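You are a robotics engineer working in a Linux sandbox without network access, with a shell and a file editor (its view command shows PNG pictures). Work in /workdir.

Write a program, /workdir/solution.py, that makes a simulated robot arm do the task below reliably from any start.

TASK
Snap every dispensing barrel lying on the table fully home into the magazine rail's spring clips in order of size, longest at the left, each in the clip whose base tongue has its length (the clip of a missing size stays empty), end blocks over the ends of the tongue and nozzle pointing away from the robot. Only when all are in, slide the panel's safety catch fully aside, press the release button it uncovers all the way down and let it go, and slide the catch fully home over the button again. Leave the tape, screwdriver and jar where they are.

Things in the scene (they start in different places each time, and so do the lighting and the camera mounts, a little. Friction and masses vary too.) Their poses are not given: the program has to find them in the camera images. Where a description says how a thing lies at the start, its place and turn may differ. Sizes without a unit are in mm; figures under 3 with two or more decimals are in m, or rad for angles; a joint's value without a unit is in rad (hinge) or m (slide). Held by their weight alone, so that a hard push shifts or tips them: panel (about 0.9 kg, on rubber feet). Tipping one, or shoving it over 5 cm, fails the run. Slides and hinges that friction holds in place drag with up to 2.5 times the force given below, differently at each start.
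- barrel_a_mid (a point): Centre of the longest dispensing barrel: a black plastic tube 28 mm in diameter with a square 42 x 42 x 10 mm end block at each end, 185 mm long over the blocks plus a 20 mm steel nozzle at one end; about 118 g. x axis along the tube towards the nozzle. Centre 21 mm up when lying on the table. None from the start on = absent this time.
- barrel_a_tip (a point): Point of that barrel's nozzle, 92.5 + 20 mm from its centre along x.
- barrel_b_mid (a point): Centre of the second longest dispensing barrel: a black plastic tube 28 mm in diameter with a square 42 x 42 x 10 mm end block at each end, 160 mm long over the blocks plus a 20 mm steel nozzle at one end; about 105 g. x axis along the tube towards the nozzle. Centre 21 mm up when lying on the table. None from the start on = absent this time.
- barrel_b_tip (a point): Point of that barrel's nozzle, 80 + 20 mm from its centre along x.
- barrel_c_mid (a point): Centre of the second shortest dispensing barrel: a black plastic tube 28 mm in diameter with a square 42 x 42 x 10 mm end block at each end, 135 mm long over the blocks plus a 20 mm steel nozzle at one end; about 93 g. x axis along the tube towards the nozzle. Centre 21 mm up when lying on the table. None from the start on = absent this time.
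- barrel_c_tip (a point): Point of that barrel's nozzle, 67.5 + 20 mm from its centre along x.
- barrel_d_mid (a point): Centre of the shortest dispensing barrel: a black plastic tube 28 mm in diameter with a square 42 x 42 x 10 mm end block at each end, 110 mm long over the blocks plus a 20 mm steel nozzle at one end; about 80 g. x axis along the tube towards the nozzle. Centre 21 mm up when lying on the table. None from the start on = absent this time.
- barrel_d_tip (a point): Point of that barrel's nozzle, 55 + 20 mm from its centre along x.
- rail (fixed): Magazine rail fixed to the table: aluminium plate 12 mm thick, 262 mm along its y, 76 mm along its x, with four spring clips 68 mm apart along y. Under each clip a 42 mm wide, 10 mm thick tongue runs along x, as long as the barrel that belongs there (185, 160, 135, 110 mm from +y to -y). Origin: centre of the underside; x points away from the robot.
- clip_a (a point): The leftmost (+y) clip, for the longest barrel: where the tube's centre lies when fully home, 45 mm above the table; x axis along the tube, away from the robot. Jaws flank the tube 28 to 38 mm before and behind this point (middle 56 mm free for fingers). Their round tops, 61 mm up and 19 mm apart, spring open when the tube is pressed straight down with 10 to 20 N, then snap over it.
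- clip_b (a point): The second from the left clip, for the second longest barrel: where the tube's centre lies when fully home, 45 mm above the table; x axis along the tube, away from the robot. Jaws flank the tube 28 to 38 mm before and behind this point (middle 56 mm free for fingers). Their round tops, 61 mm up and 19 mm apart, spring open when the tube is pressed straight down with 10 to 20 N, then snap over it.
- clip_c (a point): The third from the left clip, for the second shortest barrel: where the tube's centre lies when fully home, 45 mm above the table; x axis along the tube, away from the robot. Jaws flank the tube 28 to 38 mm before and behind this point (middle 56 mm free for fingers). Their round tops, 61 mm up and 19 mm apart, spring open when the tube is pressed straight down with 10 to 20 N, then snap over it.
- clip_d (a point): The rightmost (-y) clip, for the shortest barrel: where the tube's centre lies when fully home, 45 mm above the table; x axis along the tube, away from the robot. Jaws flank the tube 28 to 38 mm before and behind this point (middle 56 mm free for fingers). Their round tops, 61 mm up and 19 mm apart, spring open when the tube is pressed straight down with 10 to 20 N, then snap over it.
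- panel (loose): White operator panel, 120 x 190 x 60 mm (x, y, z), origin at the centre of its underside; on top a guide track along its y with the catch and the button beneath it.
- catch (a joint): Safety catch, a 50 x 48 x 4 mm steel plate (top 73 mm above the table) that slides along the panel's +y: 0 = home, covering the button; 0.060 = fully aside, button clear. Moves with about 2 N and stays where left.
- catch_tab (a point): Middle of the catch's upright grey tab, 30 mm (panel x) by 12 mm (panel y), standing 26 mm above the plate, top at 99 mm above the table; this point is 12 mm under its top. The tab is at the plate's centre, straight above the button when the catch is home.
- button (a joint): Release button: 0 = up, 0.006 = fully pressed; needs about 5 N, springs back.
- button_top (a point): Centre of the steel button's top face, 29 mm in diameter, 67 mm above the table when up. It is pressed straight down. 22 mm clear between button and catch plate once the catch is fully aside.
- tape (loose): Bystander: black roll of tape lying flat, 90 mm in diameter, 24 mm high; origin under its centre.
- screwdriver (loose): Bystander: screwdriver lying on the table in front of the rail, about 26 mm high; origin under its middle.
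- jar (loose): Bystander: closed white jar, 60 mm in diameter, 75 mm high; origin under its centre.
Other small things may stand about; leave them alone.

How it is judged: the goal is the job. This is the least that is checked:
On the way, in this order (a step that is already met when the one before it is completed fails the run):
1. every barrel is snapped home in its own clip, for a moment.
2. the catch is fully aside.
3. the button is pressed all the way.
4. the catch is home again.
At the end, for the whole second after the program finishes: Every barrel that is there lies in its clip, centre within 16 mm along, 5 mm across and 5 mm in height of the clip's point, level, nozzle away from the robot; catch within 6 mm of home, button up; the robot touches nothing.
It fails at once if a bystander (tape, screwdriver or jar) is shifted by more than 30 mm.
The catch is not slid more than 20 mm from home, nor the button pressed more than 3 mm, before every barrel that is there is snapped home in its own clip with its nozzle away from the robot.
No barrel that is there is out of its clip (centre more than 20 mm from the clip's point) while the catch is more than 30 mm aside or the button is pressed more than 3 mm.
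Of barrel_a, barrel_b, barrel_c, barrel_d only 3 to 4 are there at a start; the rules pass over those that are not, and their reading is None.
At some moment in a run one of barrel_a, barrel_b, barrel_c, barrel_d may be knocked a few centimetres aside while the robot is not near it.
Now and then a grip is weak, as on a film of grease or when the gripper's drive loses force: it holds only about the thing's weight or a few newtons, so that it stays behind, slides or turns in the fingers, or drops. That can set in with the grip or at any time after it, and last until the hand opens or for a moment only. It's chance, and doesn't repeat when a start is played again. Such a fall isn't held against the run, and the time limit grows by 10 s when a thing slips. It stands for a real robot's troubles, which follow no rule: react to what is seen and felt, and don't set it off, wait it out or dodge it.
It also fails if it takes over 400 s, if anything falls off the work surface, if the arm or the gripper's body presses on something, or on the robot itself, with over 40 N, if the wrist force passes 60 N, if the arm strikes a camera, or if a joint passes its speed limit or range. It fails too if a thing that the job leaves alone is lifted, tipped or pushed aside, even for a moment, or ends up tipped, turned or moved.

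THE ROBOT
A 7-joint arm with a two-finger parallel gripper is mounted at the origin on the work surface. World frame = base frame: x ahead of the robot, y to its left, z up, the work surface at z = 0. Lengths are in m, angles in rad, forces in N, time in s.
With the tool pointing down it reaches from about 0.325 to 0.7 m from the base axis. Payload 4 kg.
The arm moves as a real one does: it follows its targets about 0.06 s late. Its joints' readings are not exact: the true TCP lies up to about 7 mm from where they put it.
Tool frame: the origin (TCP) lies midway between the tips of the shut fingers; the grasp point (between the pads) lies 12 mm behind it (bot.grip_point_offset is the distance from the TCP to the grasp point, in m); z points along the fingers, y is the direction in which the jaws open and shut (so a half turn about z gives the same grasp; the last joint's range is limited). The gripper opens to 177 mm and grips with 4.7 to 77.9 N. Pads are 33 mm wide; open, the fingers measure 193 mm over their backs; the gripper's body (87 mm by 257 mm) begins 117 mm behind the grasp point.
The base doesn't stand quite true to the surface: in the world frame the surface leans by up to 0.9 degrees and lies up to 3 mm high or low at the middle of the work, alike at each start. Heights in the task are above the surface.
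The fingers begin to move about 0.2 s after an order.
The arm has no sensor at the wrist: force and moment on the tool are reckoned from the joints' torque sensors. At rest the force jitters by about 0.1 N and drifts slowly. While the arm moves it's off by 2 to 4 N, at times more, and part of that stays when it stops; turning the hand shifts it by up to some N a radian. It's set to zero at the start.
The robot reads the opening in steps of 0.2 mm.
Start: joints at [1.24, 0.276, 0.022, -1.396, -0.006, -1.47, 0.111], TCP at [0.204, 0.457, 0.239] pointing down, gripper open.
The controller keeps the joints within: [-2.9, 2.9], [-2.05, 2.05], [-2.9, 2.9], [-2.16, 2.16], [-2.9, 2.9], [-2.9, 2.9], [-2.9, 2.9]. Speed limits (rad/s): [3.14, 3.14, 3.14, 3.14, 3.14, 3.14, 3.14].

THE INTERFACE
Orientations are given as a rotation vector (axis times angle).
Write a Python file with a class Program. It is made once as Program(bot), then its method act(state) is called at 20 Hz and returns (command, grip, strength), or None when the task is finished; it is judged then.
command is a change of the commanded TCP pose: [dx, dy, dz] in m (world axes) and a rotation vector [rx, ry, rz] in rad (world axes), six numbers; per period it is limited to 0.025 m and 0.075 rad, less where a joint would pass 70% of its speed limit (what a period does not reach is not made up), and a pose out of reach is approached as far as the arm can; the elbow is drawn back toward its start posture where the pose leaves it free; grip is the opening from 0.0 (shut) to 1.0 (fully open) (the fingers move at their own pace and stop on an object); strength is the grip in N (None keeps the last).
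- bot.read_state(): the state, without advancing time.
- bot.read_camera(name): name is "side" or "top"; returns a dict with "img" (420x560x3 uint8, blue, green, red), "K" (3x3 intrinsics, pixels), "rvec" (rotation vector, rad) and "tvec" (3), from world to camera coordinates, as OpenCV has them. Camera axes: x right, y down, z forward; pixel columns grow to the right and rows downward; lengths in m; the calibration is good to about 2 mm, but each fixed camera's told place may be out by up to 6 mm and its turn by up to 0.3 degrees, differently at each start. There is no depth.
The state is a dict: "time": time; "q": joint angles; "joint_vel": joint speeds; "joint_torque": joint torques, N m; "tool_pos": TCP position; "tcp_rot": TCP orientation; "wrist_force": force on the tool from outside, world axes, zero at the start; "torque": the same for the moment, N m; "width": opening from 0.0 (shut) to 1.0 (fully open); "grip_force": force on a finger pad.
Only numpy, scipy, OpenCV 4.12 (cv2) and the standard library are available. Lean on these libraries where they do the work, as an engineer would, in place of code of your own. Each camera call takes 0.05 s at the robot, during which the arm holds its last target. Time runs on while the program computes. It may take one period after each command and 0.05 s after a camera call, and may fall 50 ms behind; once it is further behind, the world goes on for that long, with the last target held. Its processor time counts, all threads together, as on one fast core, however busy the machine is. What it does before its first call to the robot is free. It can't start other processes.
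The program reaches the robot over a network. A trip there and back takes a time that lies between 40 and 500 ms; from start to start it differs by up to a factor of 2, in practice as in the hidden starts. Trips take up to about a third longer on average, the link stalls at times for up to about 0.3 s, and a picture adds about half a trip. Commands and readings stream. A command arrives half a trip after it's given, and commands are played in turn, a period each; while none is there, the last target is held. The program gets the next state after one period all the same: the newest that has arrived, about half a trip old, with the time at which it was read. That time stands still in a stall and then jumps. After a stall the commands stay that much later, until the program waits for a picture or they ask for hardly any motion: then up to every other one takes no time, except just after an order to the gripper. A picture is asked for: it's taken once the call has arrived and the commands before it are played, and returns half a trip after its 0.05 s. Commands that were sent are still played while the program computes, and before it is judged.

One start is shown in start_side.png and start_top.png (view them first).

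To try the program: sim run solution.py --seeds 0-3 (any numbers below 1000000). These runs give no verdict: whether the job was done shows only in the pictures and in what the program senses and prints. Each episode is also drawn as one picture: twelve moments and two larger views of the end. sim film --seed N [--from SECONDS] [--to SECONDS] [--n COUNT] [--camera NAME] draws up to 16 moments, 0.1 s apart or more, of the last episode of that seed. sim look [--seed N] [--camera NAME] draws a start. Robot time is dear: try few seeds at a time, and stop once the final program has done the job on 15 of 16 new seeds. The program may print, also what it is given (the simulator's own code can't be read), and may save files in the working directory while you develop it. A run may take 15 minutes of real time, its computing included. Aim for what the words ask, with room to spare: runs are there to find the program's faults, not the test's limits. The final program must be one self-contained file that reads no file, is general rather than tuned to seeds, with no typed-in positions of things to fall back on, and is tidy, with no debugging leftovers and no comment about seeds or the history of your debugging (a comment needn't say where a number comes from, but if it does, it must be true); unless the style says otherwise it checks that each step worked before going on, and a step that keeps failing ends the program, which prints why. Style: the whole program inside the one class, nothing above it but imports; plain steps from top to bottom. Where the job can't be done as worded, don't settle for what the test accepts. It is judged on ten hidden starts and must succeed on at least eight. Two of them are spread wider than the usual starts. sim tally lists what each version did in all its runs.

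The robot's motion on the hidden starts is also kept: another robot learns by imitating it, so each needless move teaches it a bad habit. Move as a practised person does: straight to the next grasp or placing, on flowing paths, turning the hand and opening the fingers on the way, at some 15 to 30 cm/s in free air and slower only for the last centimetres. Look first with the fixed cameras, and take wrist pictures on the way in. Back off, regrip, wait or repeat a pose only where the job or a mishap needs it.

View /workdir/start_side.png

View /workdir/start_top.png

```bash
cd /workdir; ls -la; sim --help; sim run --help; sim look --help; sim film --help; nproc; python3 -V
```

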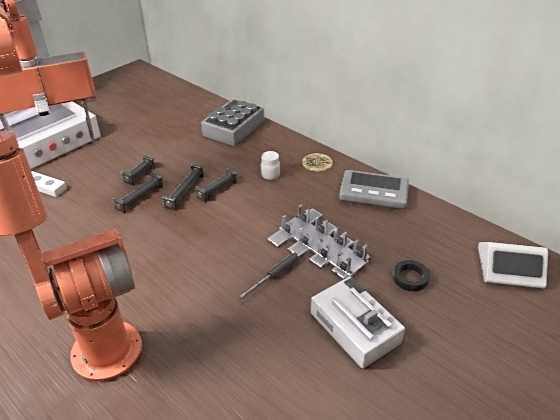

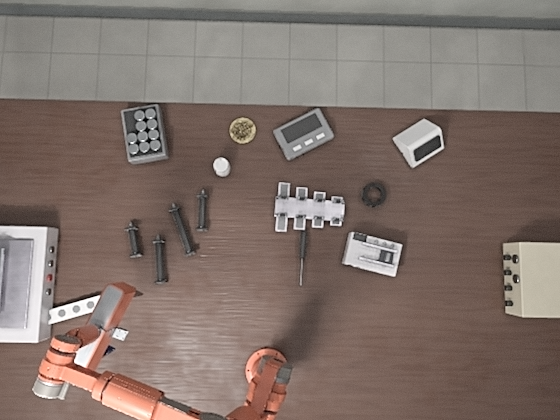

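```text
total 652
drwxr-xr-x  3 agent agent   4096 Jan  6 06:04 .
drwxr-xr-x 23 root  root    4096 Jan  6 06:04 ..
drwxr-xr-x  2 agent agent   4096 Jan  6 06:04 pics
-rw-r--r--  1 agent agent 327118 Jan  1  1970 start_side.png
-rw-r--r--  1 agent agent 326974 Jan  1  1970 start_top.png
usage: sim [-h] {run,look,film,tally} ...

positional arguments:
  {run,look,film,tally}

options:
  -h, --help            show this help message and exit
usage: sim run [-h] [--seeds SEEDS] [--film] program

positional arguments:
  program

options:
  -h, --help     show this help message and exit
  --seeds SEEDS
  --film
usage: sim look [-h] [--seed SEED] [--camera CAMERA]

options:
  -h, --help       show this help message and exit
  --seed SEED
  --camera CAMERA
usage: sim film [-h] [--seed SEED] [--from START] [--to STOP] [--n N]
                [--camera CAMERA]

options:
  -h, --help       show this help message and exit
  --seed SEED
  --from START
  --to STOP
  --n N
  --camera CAMERA
4
Python 3.13.15
```

```bash
cd /workdir; for s in 0 1 2; do sim look --seed $s; done; sim look --seed 3 --camera top; sim look --seed 3 --camera wrist; ls -la pics; python3 -c "
import cv2
a=cv2.imread('start_top.png');b=cv2.imread('start_side.png');print(a.shape)
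cv2.imwrite('z1.png',cv2.resize(a[150:310,110:420],None,fx=5,fy=5,interpolation=cv2.INTER_CUBIC))
cv2.imwrite('z2.png',cv2.resize(b[140:380,100:440],None,fx=4.5,fy=4.5,interpolation=cv2.INTER_CUBIC))
"; pip list 2>/dev/null
```

View /workdir/z1.png

View /workdir/z2.png

```text
picture: /workdir/pics/look_1.png
picture: /workdir/pics/look_2.png
picture: /workdir/pics/look_3.png
picture: /workdir/pics/look_4.png
total 1316
drwxr-xr-x 2 agent agent   4096 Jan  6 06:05 .
drwxr-xr-x 3 agent agent   4096 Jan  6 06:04 ..
-rw-r--r-- 1 agent agent 331231 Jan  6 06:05 look_1.png
-rw-r--r-- 1 agent agent 336295 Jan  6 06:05 look_2.png
-rw-r--r-- 1 agent agent 334014 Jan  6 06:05 look_3.png
-rw-r--r-- 1 agent agent 328561 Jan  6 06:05 look_4.png
(420, 560, 3)
refused: cameras: side, top
```

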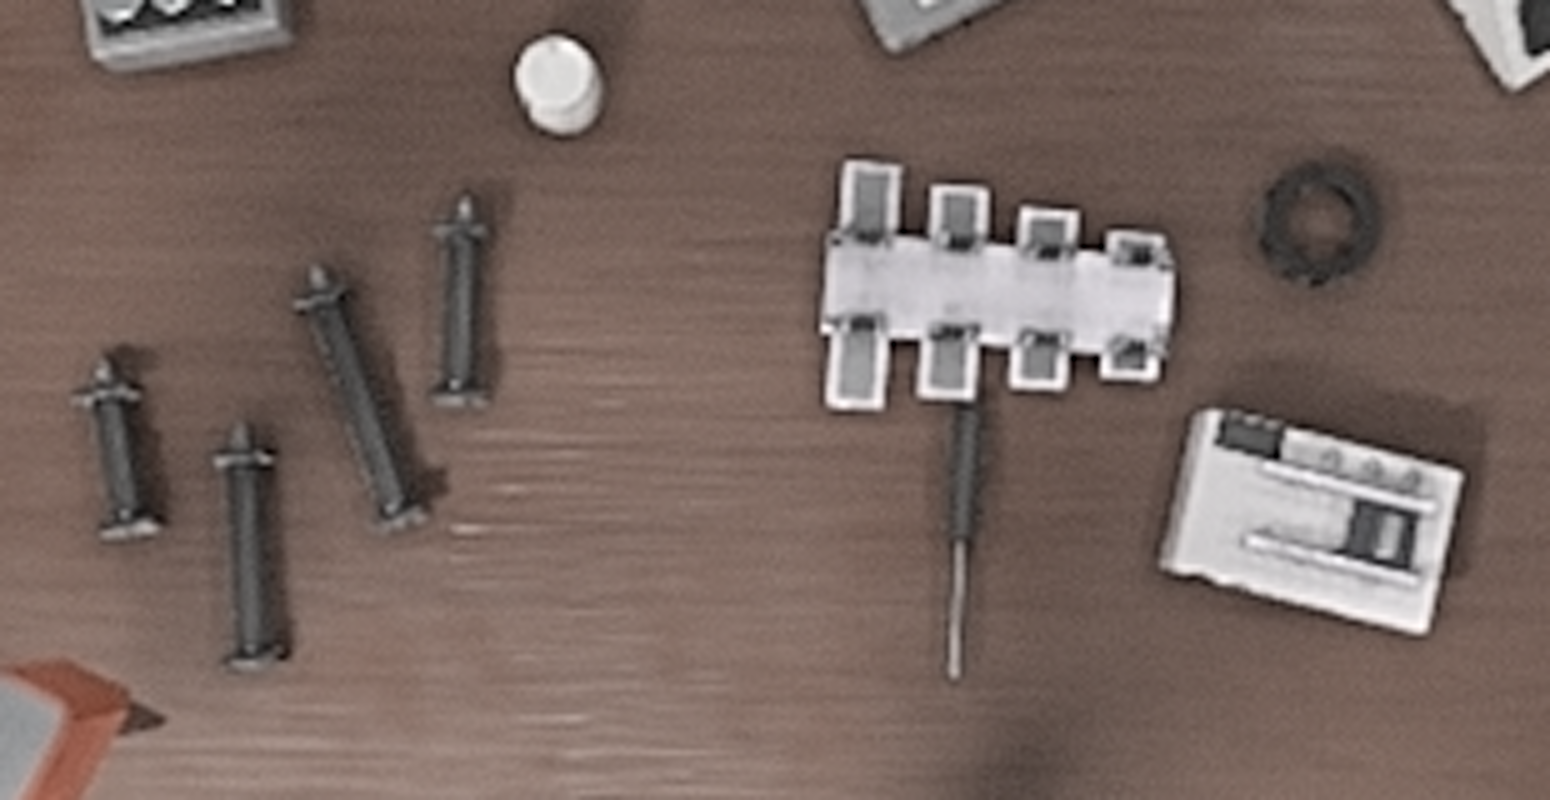

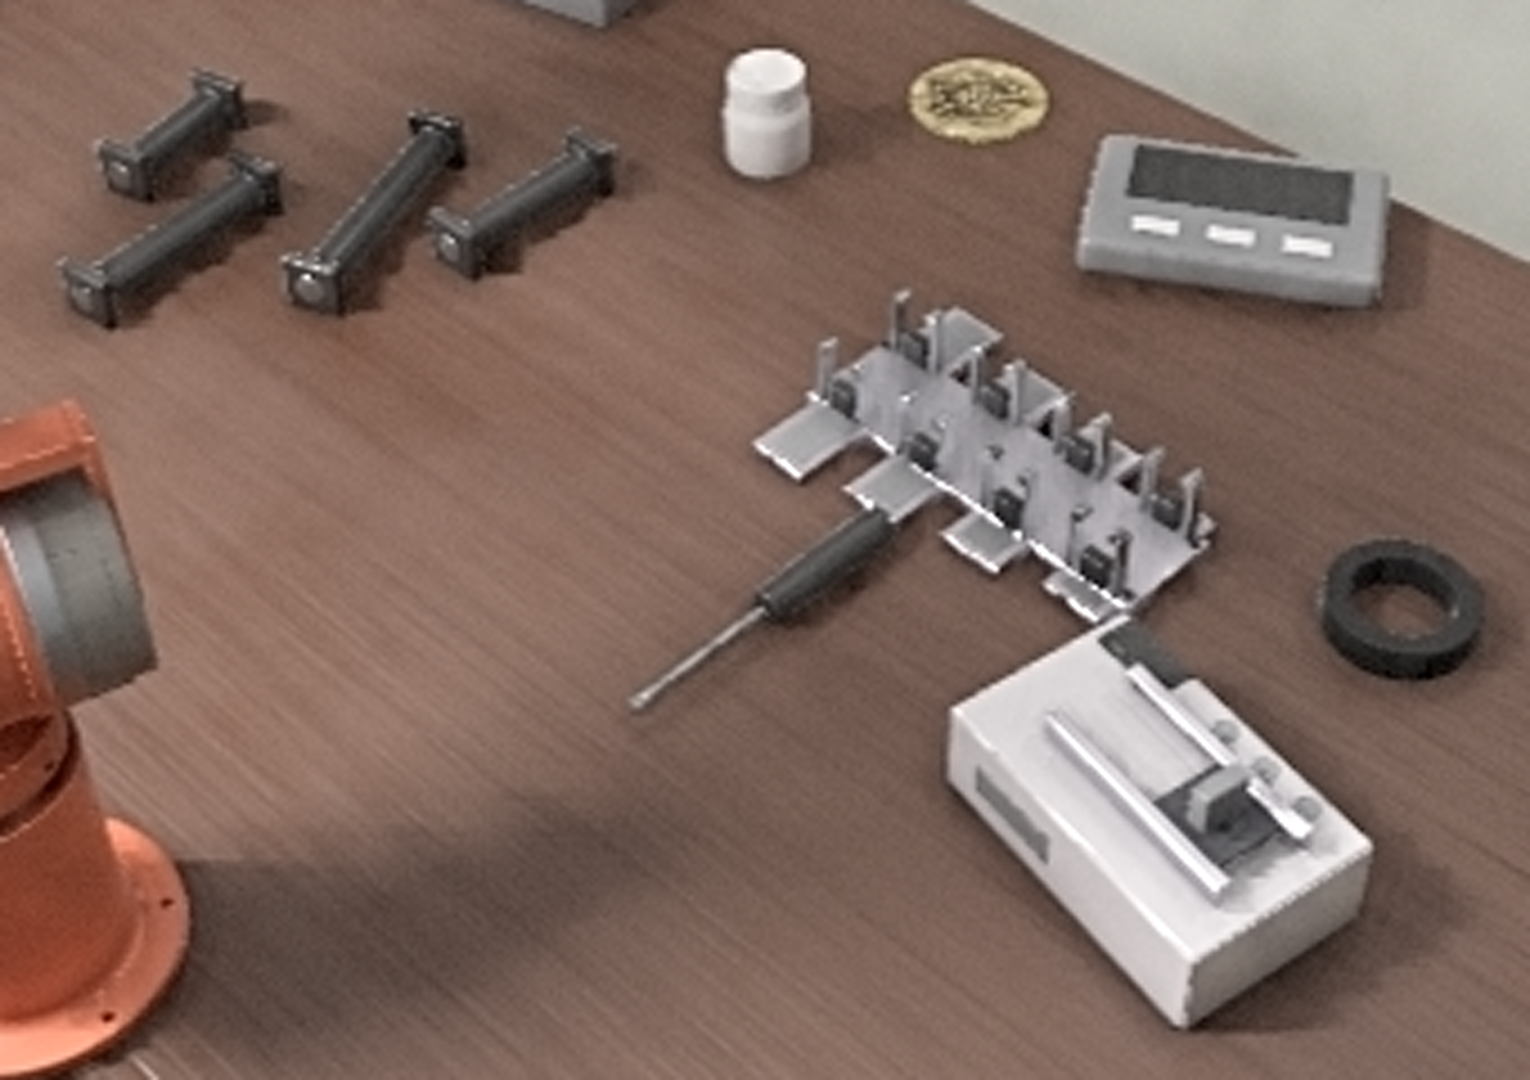

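```bash
cd /workdir; mkdir -p data dev; cat > dev/cap.py <<'E'
import numpy as np, pickle, os, time
class Program:
    def __init__(s,bot):
        s.bot=bot
    def act(s,st):
        d={'st':st}
        for n in ('top','side'):
            d[n]=s.bot.read_camera(n); print(n,s.bot.read_state()['time'])
        print(st, s.bot.grip_point_offset, [a for a in dir(s.bot) if a[0]!='_'])
        for n in ('top','side'): print({k:v for k,v in d[n].items() if k!='img'})
        pickle.dump(d,open('data/cap_%d.pkl'%time.time_ns(),'wb'))
        return None
E
time sim run dev/cap.py --seeds 0-1; ls data pics
```

```text
seed 0: ran (2.13 s)
  peaks (forces smoothed over 0.04 s; joint_speed as a share of its limit): {'wrist_N': 0.22, 'joint_speed': 0.0}
  printed:
    top 0.2667
    side 0.7083
    {'time': 0.0, 'q': array([ 1.24176651,  0.27572352,  0.02608829, -1.40004528, -0.00405188,
           -1.46792018,  0.11150374]), 'joint_vel': array([-3.05488020e-03, -1.53672234e-03, -2.23578198e-03,  9.60709404e-05,
            2.34612670e-03,  4.67827941e-03, -1.84549813e-04]), 'joint_torque': array([-7.36010636e-02, -2.82448569e+01, -9.73363411e-01,  1.16164330e+01,
           -1.01666093e+00,  1.11008212e-02,  1.46504454e-02]), 'tool_pos': array([0.20045615, 0.45717346, 0.23685052]), 'tcp_rot': array([-2.63051901, -1.71553618,  0.00549768]), 'wrist_force': array([0., 0., 0.]), 'torque': array([-0.00192778, -0.00124696, -0.00289968]), 'grip_force': 0.0, 'width': 0.9998647125140925} 0.0115 ['MotionError', 'grip_point_offset', 'read_camera', 'read_state']
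    {'K': array([[428.96615984,   0.        , 272.95625266],
           [  0.        , 428.96615984, 209.92393943],
           [  0.        ,   0.        ,   1.        ]]), 'rvec': array([ 2.1640116 , -2.17919161,  0.11932214]), 'tvec': array([-0.01578995,  0.58799391,  1.5396643 ])}
    {'K': array([[524.51608137,   0.        , 277.22763723],
           [  0.        , 524.51608137, 205.57833192],
           [  0.        ,   0.        ,   1.        ]]), 'rvec': array([ 2.12139956, -0.92939884,  0.43657306]), 'tvec': array([-0.40862291,  0.32852903,  1.16424914])}
seed 1: ran (2.02 s)
  peaks (forces smoothed over 0.04 s; joint_speed as a share of its limit): {'wrist_N': 0.22, 'joint_speed': 0.0}
  printed:
    top 0.2583
    side 0.6167
    {'time': 0.0, 'q': array([ 1.24178134,  0.27573711,  0.02606761, -1.40006005, -0.00404769,
           -1.46788095,  0.11147442]), 'joint_vel': array([-0.0026112 , -0.00040994,  0.00355285,  0.00272084,  0.00272698,
            0.00237525,  0.00068469]), 'joint_torque': array([-7.28778787e-02, -2.82394757e+01, -9.70776481e-01,  1.16228387e+01,
           -1.01186744e+00,  1.31675720e-02,  1.45661906e-02]), 'tool_pos': array([0.20045912, 0.45718025, 0.23683862]), 'tcp_rot': array([-2.63049356, -1.71556422,  0.00548353]), 'wrist_force': array([0., 0., 0.]), 'torque': array([ 0.00286143, -0.00654683,  0.00193695]), 'grip_force': 0.0, 'width': 0.9998647125140925} 0.0115 ['MotionError', 'grip_point_offset', 'read_camera', 'read_state']
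    {'K': array([[428.96615984,   0.        , 272.95625266],
           [  0.        , 428.96615984, 209.92393943],
           [  0.        ,   0.        ,   1.        ]]), 'rvec': array([ 2.14414684, -2.18749245,  0.12167246]), 'tvec': array([0.00812378, 0.58339209, 1.55860222])}
    {'K': array([[524.51608137,   0.        , 277.22763723],
           [  0.        , 524.51608137, 205.57833192],
           [  0.        ,   0.        ,   1.        ]]), 'rvec': array([ 2.1097652 , -0.97060883,  0.41591296]), 'tvec': array([-0.3866447 ,  0.34873079,  1.16923725])}
2 run
data:
cap_1799215531105859880.pkl
cap_1799215531158574645.pkl

pics:
look_1.png
look_2.png
look_3.png
look_4.png

real	0m4.960s
user	0m0.023s
sys	0m0.015s
```

```bash
cd /workdir; sed -i '/print/d' dev/cap.py; sed -i "s/for n in ('top','side'):$/for n in ('top','side'): d[n]=s.bot.read_camera(n)/" dev/cap.py; cat dev/cap.py; for s in $(seq 2 23); do sim run dev/cap.py --seeds $s >/dev/null; done; i=0; for f in $(ls data/cap_*); do mv $f data/s$i.pkl; i=$((i+1)); done; ls data; cat > dev/mont.py <<'E'
import pickle,cv2,numpy as np
for cam in ('top','side'):
  for k in range(2):
    ims=[]
    for i in range(12*k,12*k+12):
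        d=pickle.load(open(f'data/s{i}.pkl','rb'))
        im=d[cam]['img']
        im=im[100:370,70:470] if cam=='top' else im[110:400,60:480]
        im=cv2.resize(im,None,fx=1.5,fy=1.5,interpolation=cv2.INTER_CUBIC)
        cv2.putText(im,str(i),(5,20),0,.7,(0,255,255),2);ims.append(im)
    cv2.imwrite(f'm_{cam}{k}.png',np.vstack([np.hstack(ims[j:j+3]) for j in range(0,12,3)]))
E
python3 dev/mont.py
```

View /workdir/m_top0.png

View /workdir/m_top1.png

View /workdir/m_side0.png

```text
import numpy as np, pickle, os, time
class Program:
    def __init__(s,bot):
        s.bot=bot
    def act(s,st):
        d={'st':st}
        for n in ('top','side'): d[n]=s.bot.read_camera(n)
        pickle.dump(d,open('data/cap_%d.pkl'%time.time_ns(),'wb'))
        return None
s0.pkl
s1.pkl
s10.pkl
s11.pkl
s12.pkl
s13.pkl
s14.pkl
s15.pkl
s16.pkl
s17.pkl
s18.pkl
s19.pkl
s2.pkl
s20.pkl
s21.pkl
s22.pkl
s23.pkl
s3.pkl
s4.pkl
s5.pkl
s6.pkl
s7.pkl
s8.pkl
s9.pkl
```

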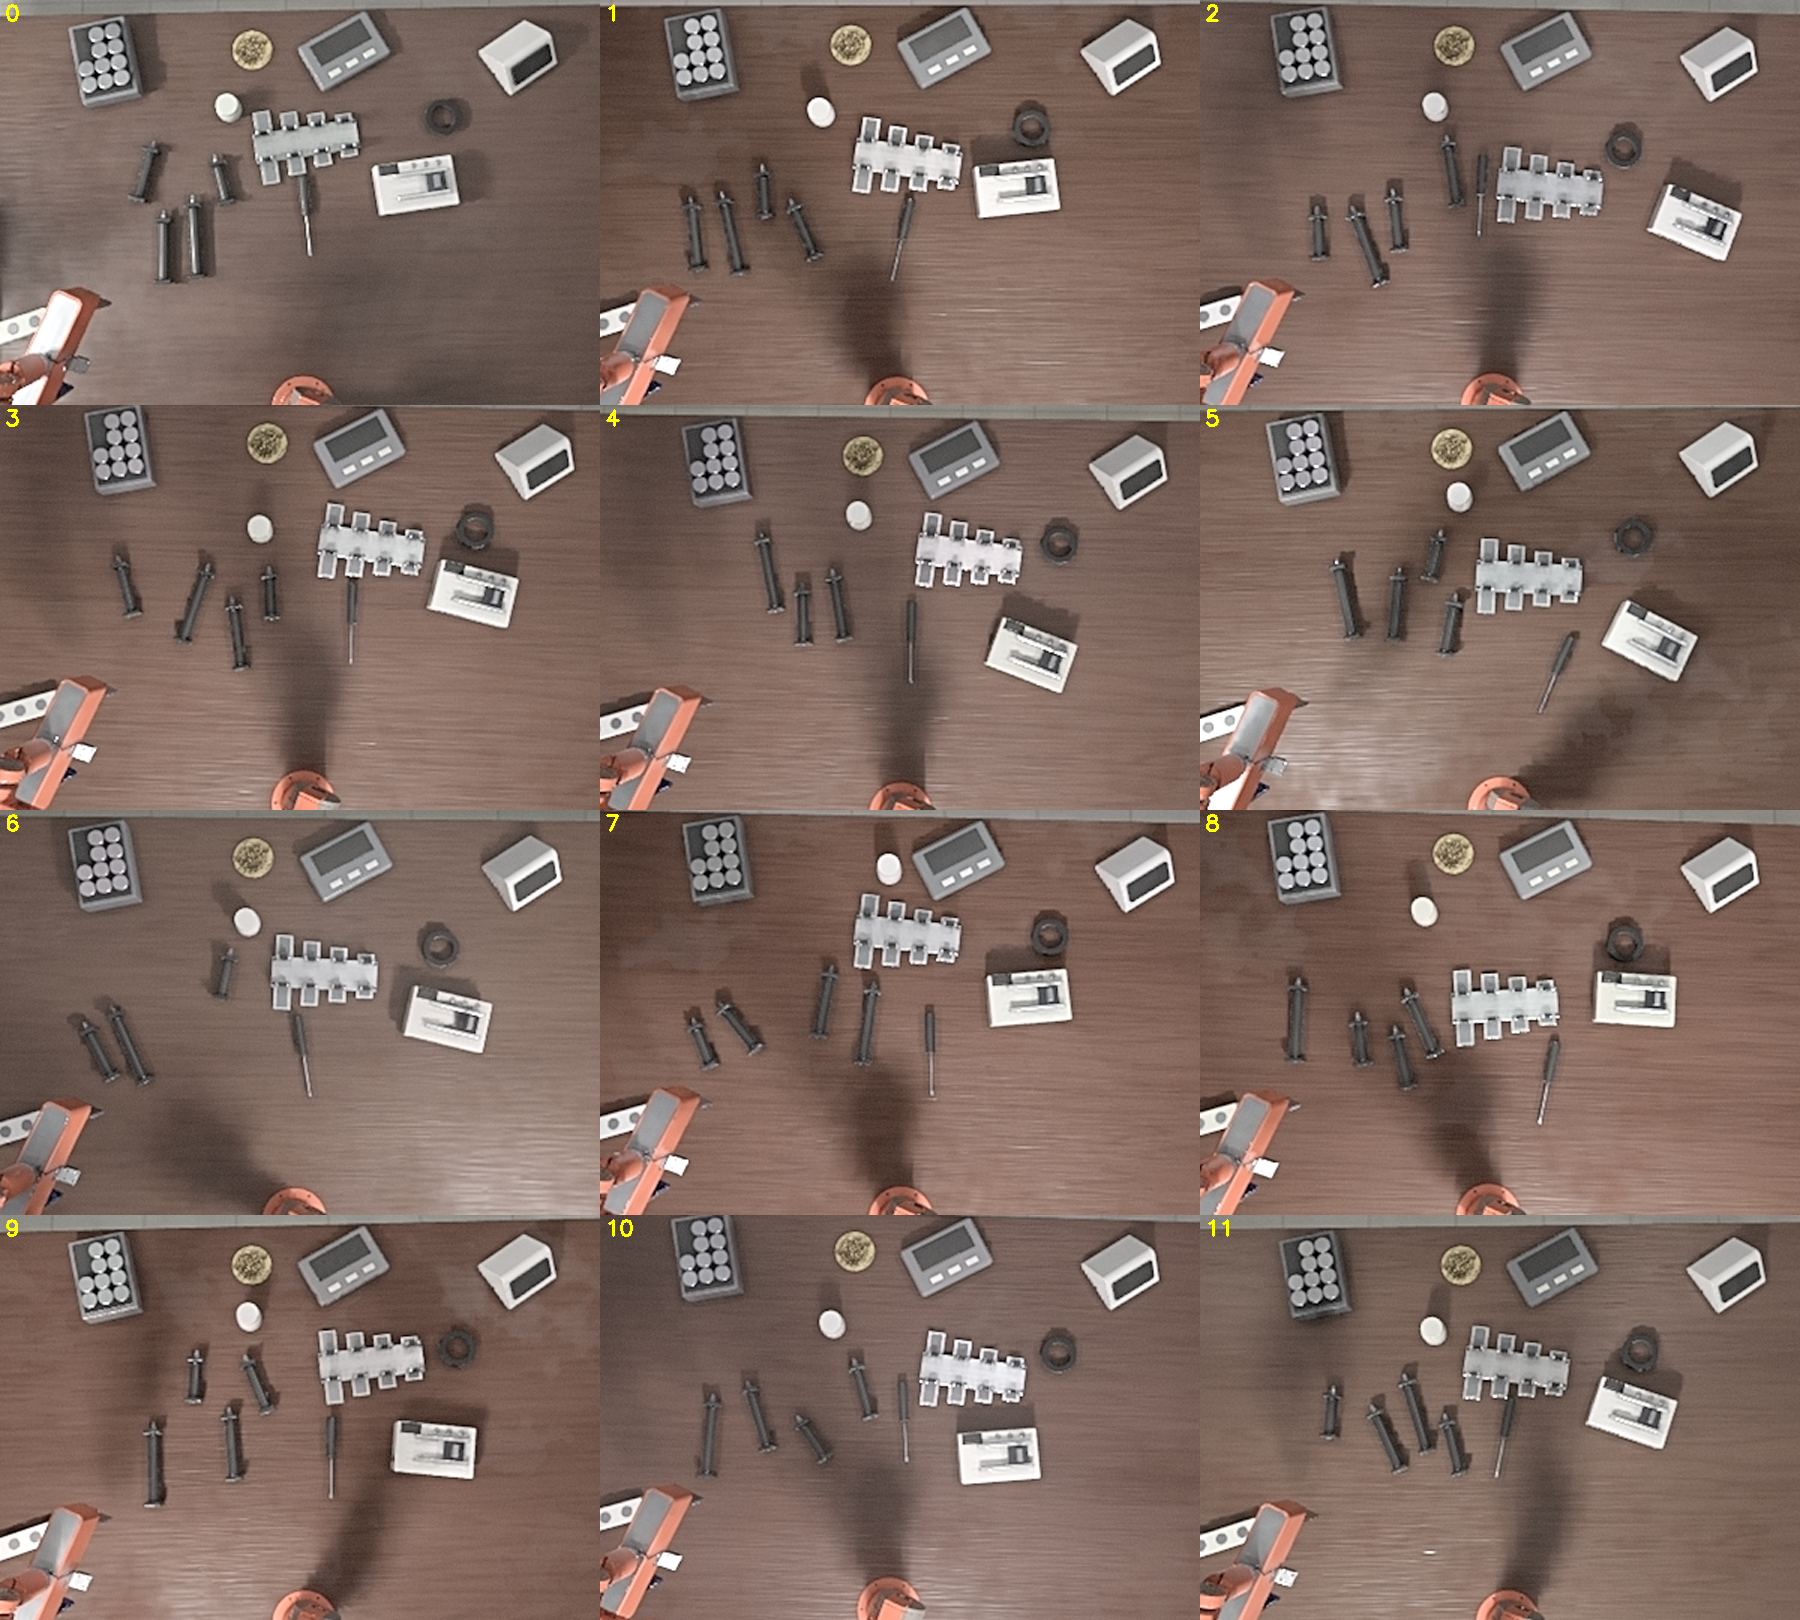

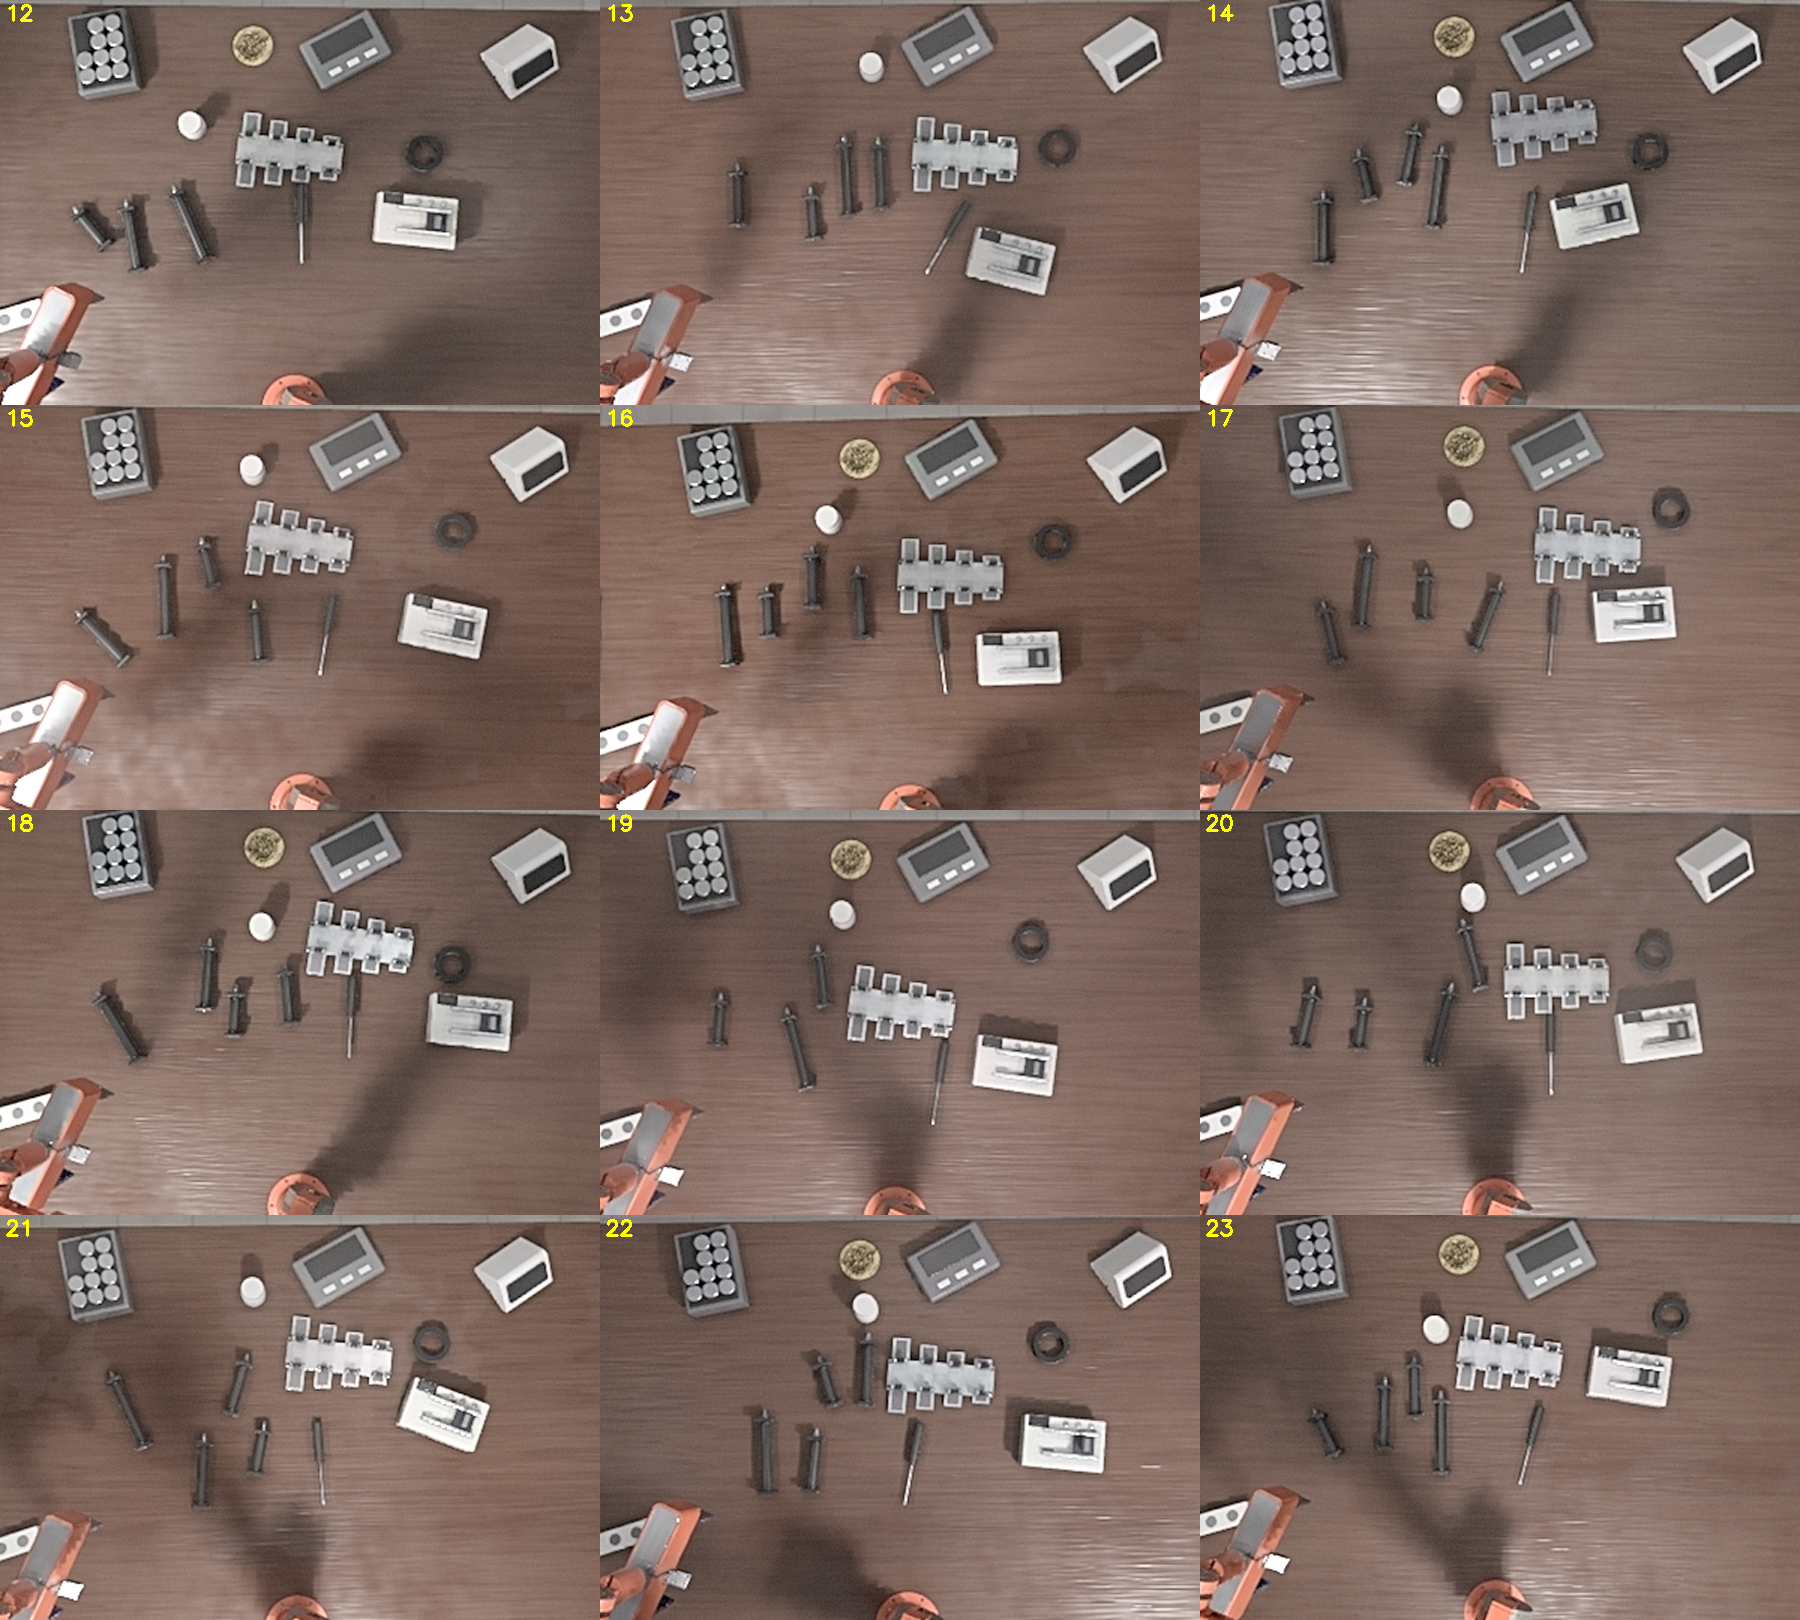

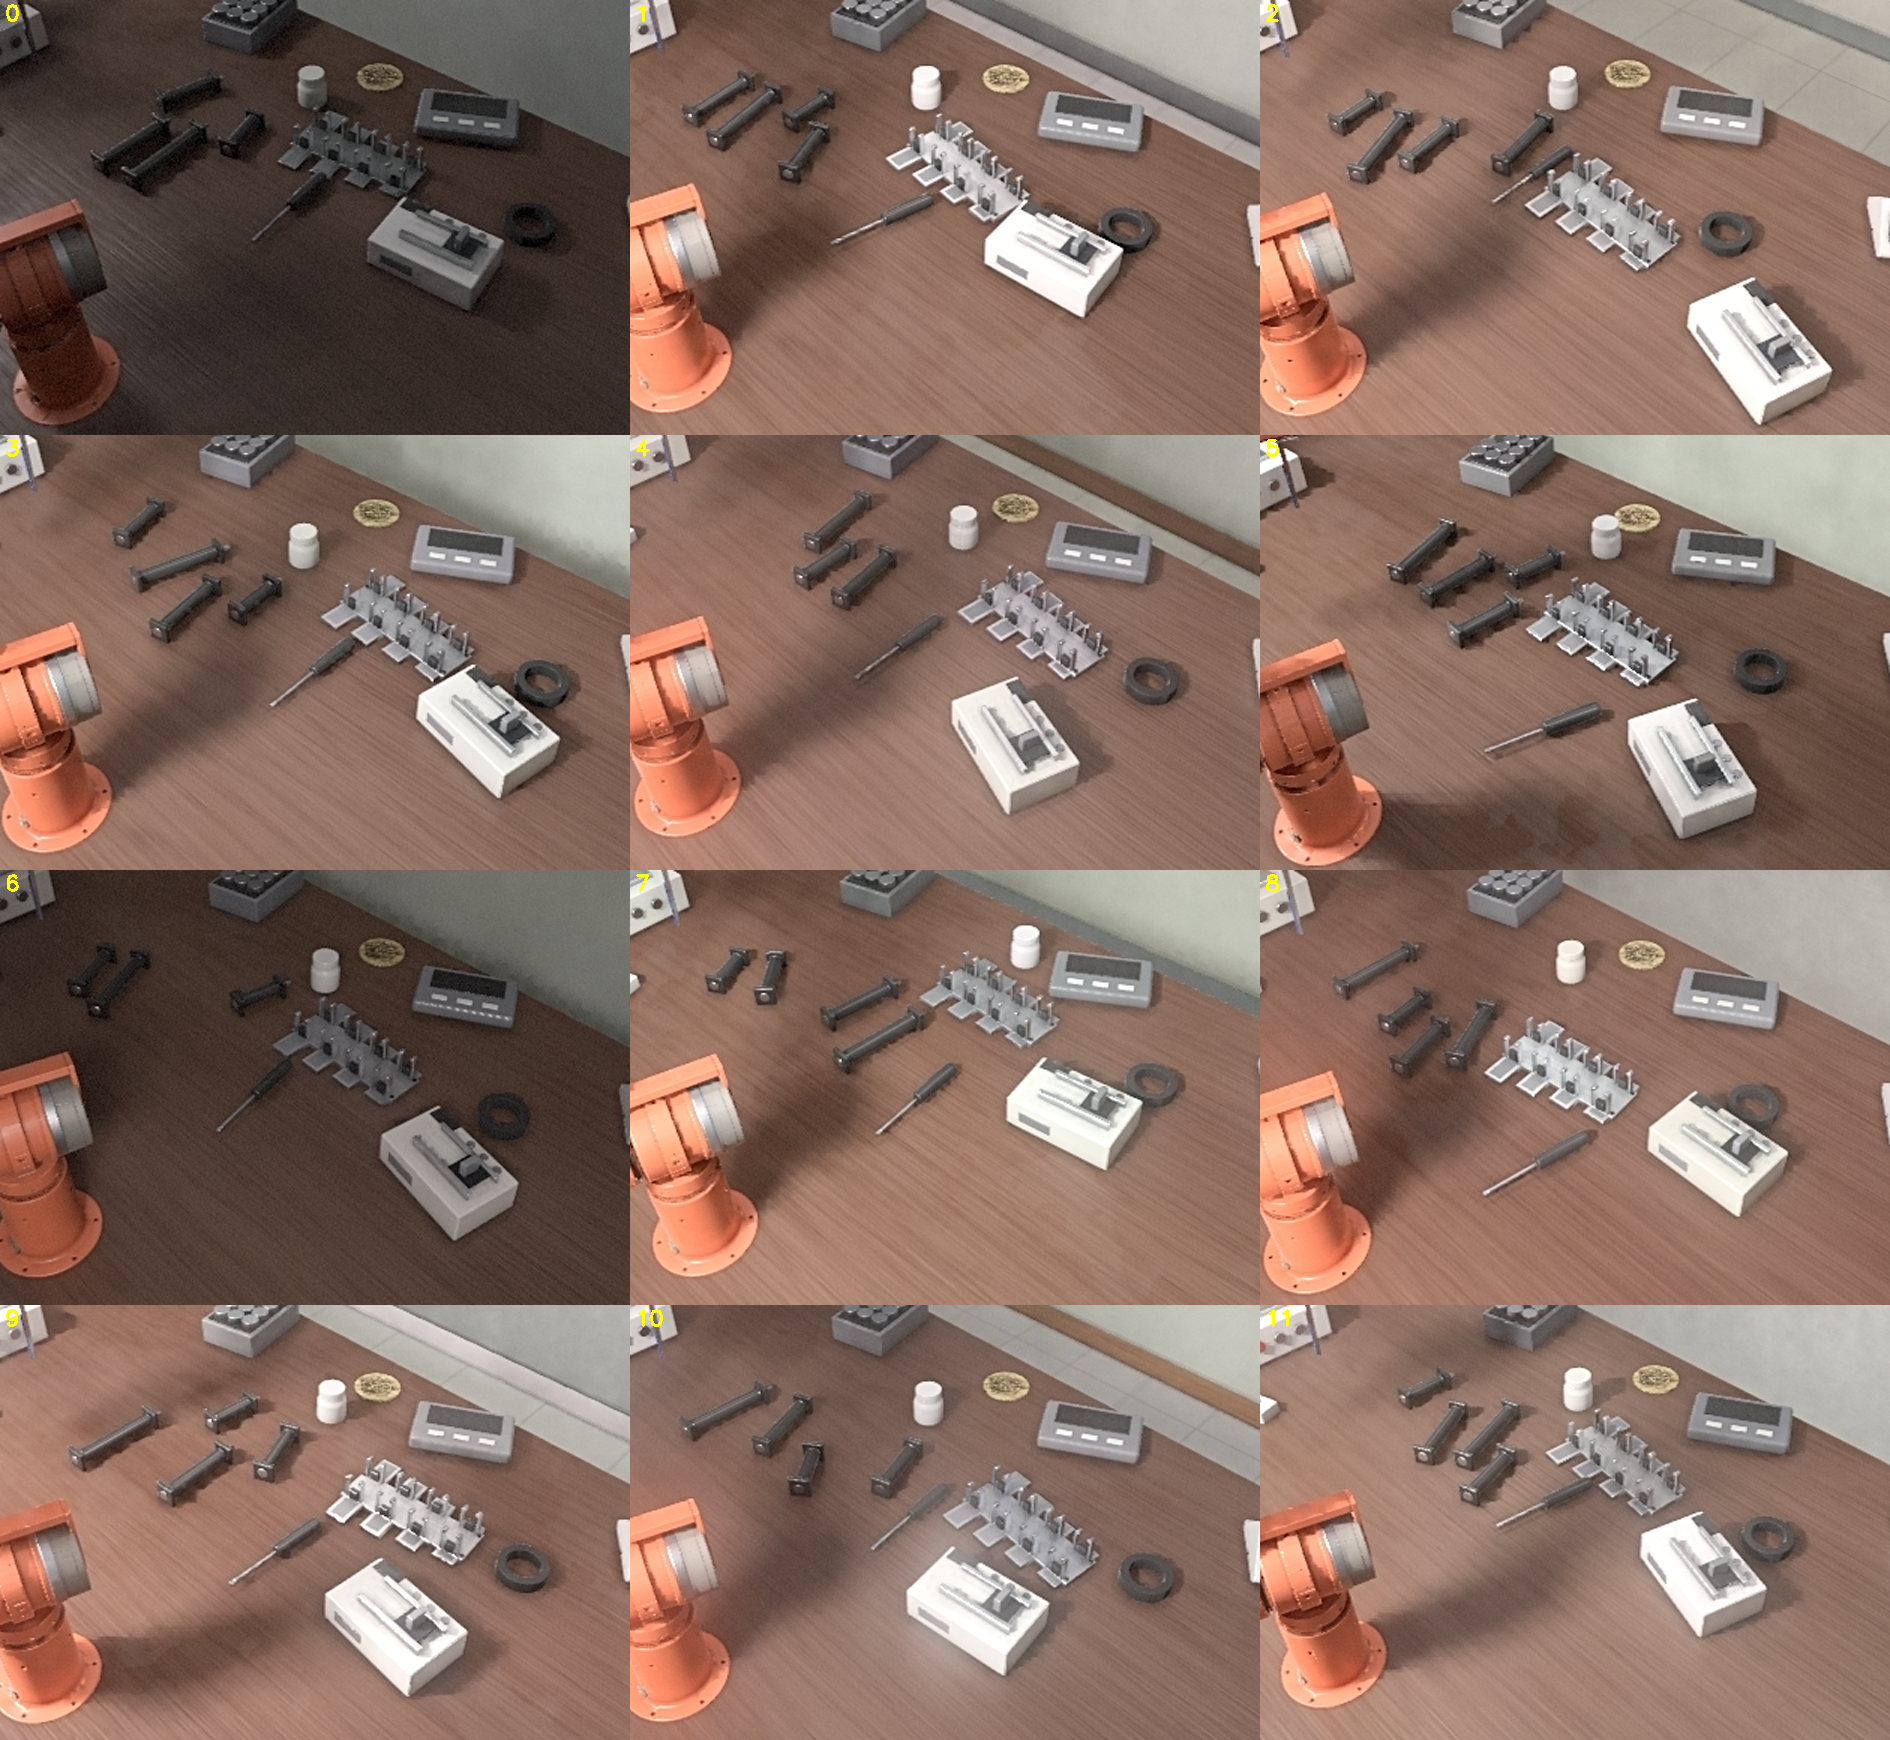

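```bash
cd /workdir; cat > dev/a.py <<'E'
import pickle,cv2,numpy as np
np.set_printoptions(precision=4,suppress=True,linewidth=200)
for i in range(24):
    d=pickle.load(open(f'data/s{i}.pkl','rb'))
    o=[]
    for c in('top','side'):
        R=cv2.Rodrigues(d[c]['rvec'])[0];o+=[-R.T@d[c]['tvec'],d[c]['K'][0,0],d[c]['img'].mean().round()]
    print(i,*o,d['st']['tool_pos'])
rows=[]
for i in (0,5,6,14):
    d=pickle.load(open(f'data/s{i}.pkl','rb'));r=[]
    for c in('top','side'):
        im=d[c]['img'].astype(np.float32)
        im=im[150:330,120:400] if c=='top' else im[140:320,100:380]
        b,g,rr=cv2.split(im)
        ch=(rr-g)/(rr+g+10)
        r+=[np.clip(ch*1400,0,255),np.clip(g*1.5,0,255)]
    rows.append(np.hstack(r))
cv2.imwrite('z1.png',cv2.resize(np.vstack(rows),None,fx=1.75,fy=1.75,interpolation=cv2.INTER_CUBIC))
E
python3 dev/a.py
```

View /workdir/z1.png

```text
0 [0.409  0.0018 1.6132] 428.9661598359225 119.0 [-0.2239 -0.7368  1.0223] 524.5160813656843 74.0 [0.2005 0.4572 0.2368]
1 [ 0.4263 -0.0088  1.5921] 428.9661598359225 119.0 [-0.2236 -0.7512  1.008 ] 524.5160813656843 136.0 [0.2005 0.4572 0.2369]
2 [0.4204 0.0188 1.6183] 428.9661598359225 117.0 [-0.2275 -0.7328  1.0441] 524.5160813656843 145.0 [0.2005 0.4572 0.2368]
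3 [0.4335 0.002  1.6193] 428.9661598359225 114.0 [-0.2441 -0.7274  1.0087] 524.5160813656843 136.0 [0.2005 0.4572 0.2368]
4 [ 0.41   -0.0112  1.6166] 428.9661598359225 115.0 [-0.2082 -0.7639  1.0369] 524.5160813656843 133.0 [0.2005 0.4572 0.2368]
5 [0.4189 0.0136 1.6041] 428.9661598359225 118.0 [-0.2409 -0.7401  1.0279] 524.5160813656843 133.0 [0.2004 0.4572 0.2368]
6 [ 0.446  -0.0123  1.6065] 428.9661598359225 119.0 [-0.2234 -0.7506  1.0212] 524.5160813656843 80.0 [0.2005 0.4572 0.2369]
7 [ 0.4056 -0.0077  1.5973] 428.9661598359225 117.0 [-0.2419 -0.7554  1.0286] 524.5160813656843 142.0 [0.2005 0.4572 0.2368]
8 [0.4409 0.0103 1.6088] 428.9661598359225 119.0 [-0.2088 -0.7494  1.0465] 524.5160813656843 134.0 [0.2005 0.4572 0.2369]
9 [0.4194 0.0012 1.6178] 428.9661598359225 118.0 [-0.2103 -0.7346  1.0305] 524.5160813656843 143.0 [0.2005 0.4572 0.2369]
10 [ 0.4458 -0.0078  1.6233] 428.9661598359225 118.0 [-0.2063 -0.7322  1.0468] 524.5160813656843 139.0 [0.2005 0.4572 0.2368]
11 [ 0.416  -0.0062  1.6237] 428.9661598359225 115.0 [-0.2166 -0.7531  1.0505] 524.5160813656843 147.0 [0.2005 0.4572 0.2368]
12 [0.4285 0.0084 1.6062] 428.9661598359225 117.0 [-0.2404 -0.7323  1.0404] 524.5160813656843 133.0 [0.2005 0.4572 0.2368]
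13 [ 0.4433 -0.001   1.6196] 428.9661598359225 115.0 [-0.2369 -0.7446  1.0385] 524.5160813656843 125.0 [0.2005 0.4572 0.2369]
14 [0.4401 0.0014 1.6105] 428.9661598359225 118.0 [-0.2323 -0.7543  1.0261] 524.5160813656843 75.0 [0.2005 0.4572 0.2368]
15 [0.4164 0.0058 1.6184] 428.9661598359225 123.0 [-0.2286 -0.7395  1.0381] 524.5160813656843 124.0 [0.2005 0.4572 0.2368]
16 [ 0.4199 -0.0208  1.6154] 428.9661598359225 121.0 [-0.2062 -0.7624  1.0138] 524.5160813656843 117.0 [0.2004 0.4572 0.2368]
17 [0.4469 0.0135 1.603 ] 428.9661598359225 118.0 [-0.2284 -0.7593  1.0114] 524.5160813656843 135.0 [0.2005 0.4572 0.2369]
18 [ 0.4296 -0.0155  1.6163] 428.9661598359225 119.0 [-0.235  -0.741   1.0419] 524.5160813656843 130.0 [0.2005 0.4572 0.2368]
19 [ 0.4425 -0.0059  1.612 ] 428.9661598359225 118.0 [-0.2255 -0.7512  1.0329] 524.5160813656843 129.0 [0.2005 0.4572 0.2368]
20 [0.4414 0.0187 1.6191] 428.9661598359225 119.0 [-0.2349 -0.761   1.0187] 524.5160813656843 140.0 [0.2005 0.4572 0.2368]
21 [0.4407 0.0179 1.6028] 428.9661598359225 121.0 [-0.2313 -0.7376  1.0257] 524.5160813656843 139.0 [0.2005 0.4572 0.2368]
22 [ 0.4133 -0.0105  1.5905] 428.9661598359225 119.0 [-0.2266 -0.7502  1.0294] 524.5160813656843 130.0 [0.2005 0.4572 0.2368]
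23 [0.4318 0.0053 1.626 ] 428.9661598359225 116.0 [-0.2392 -0.7549  1.0378] 524.5160813656843 142.0 [0.2005 0.4572 0.2368]
[ WARN:0@0.135] global loadsave.cpp:1063 imwrite_ Unsupported depth image for selected encoder is fallbacked to CV_8U.
```

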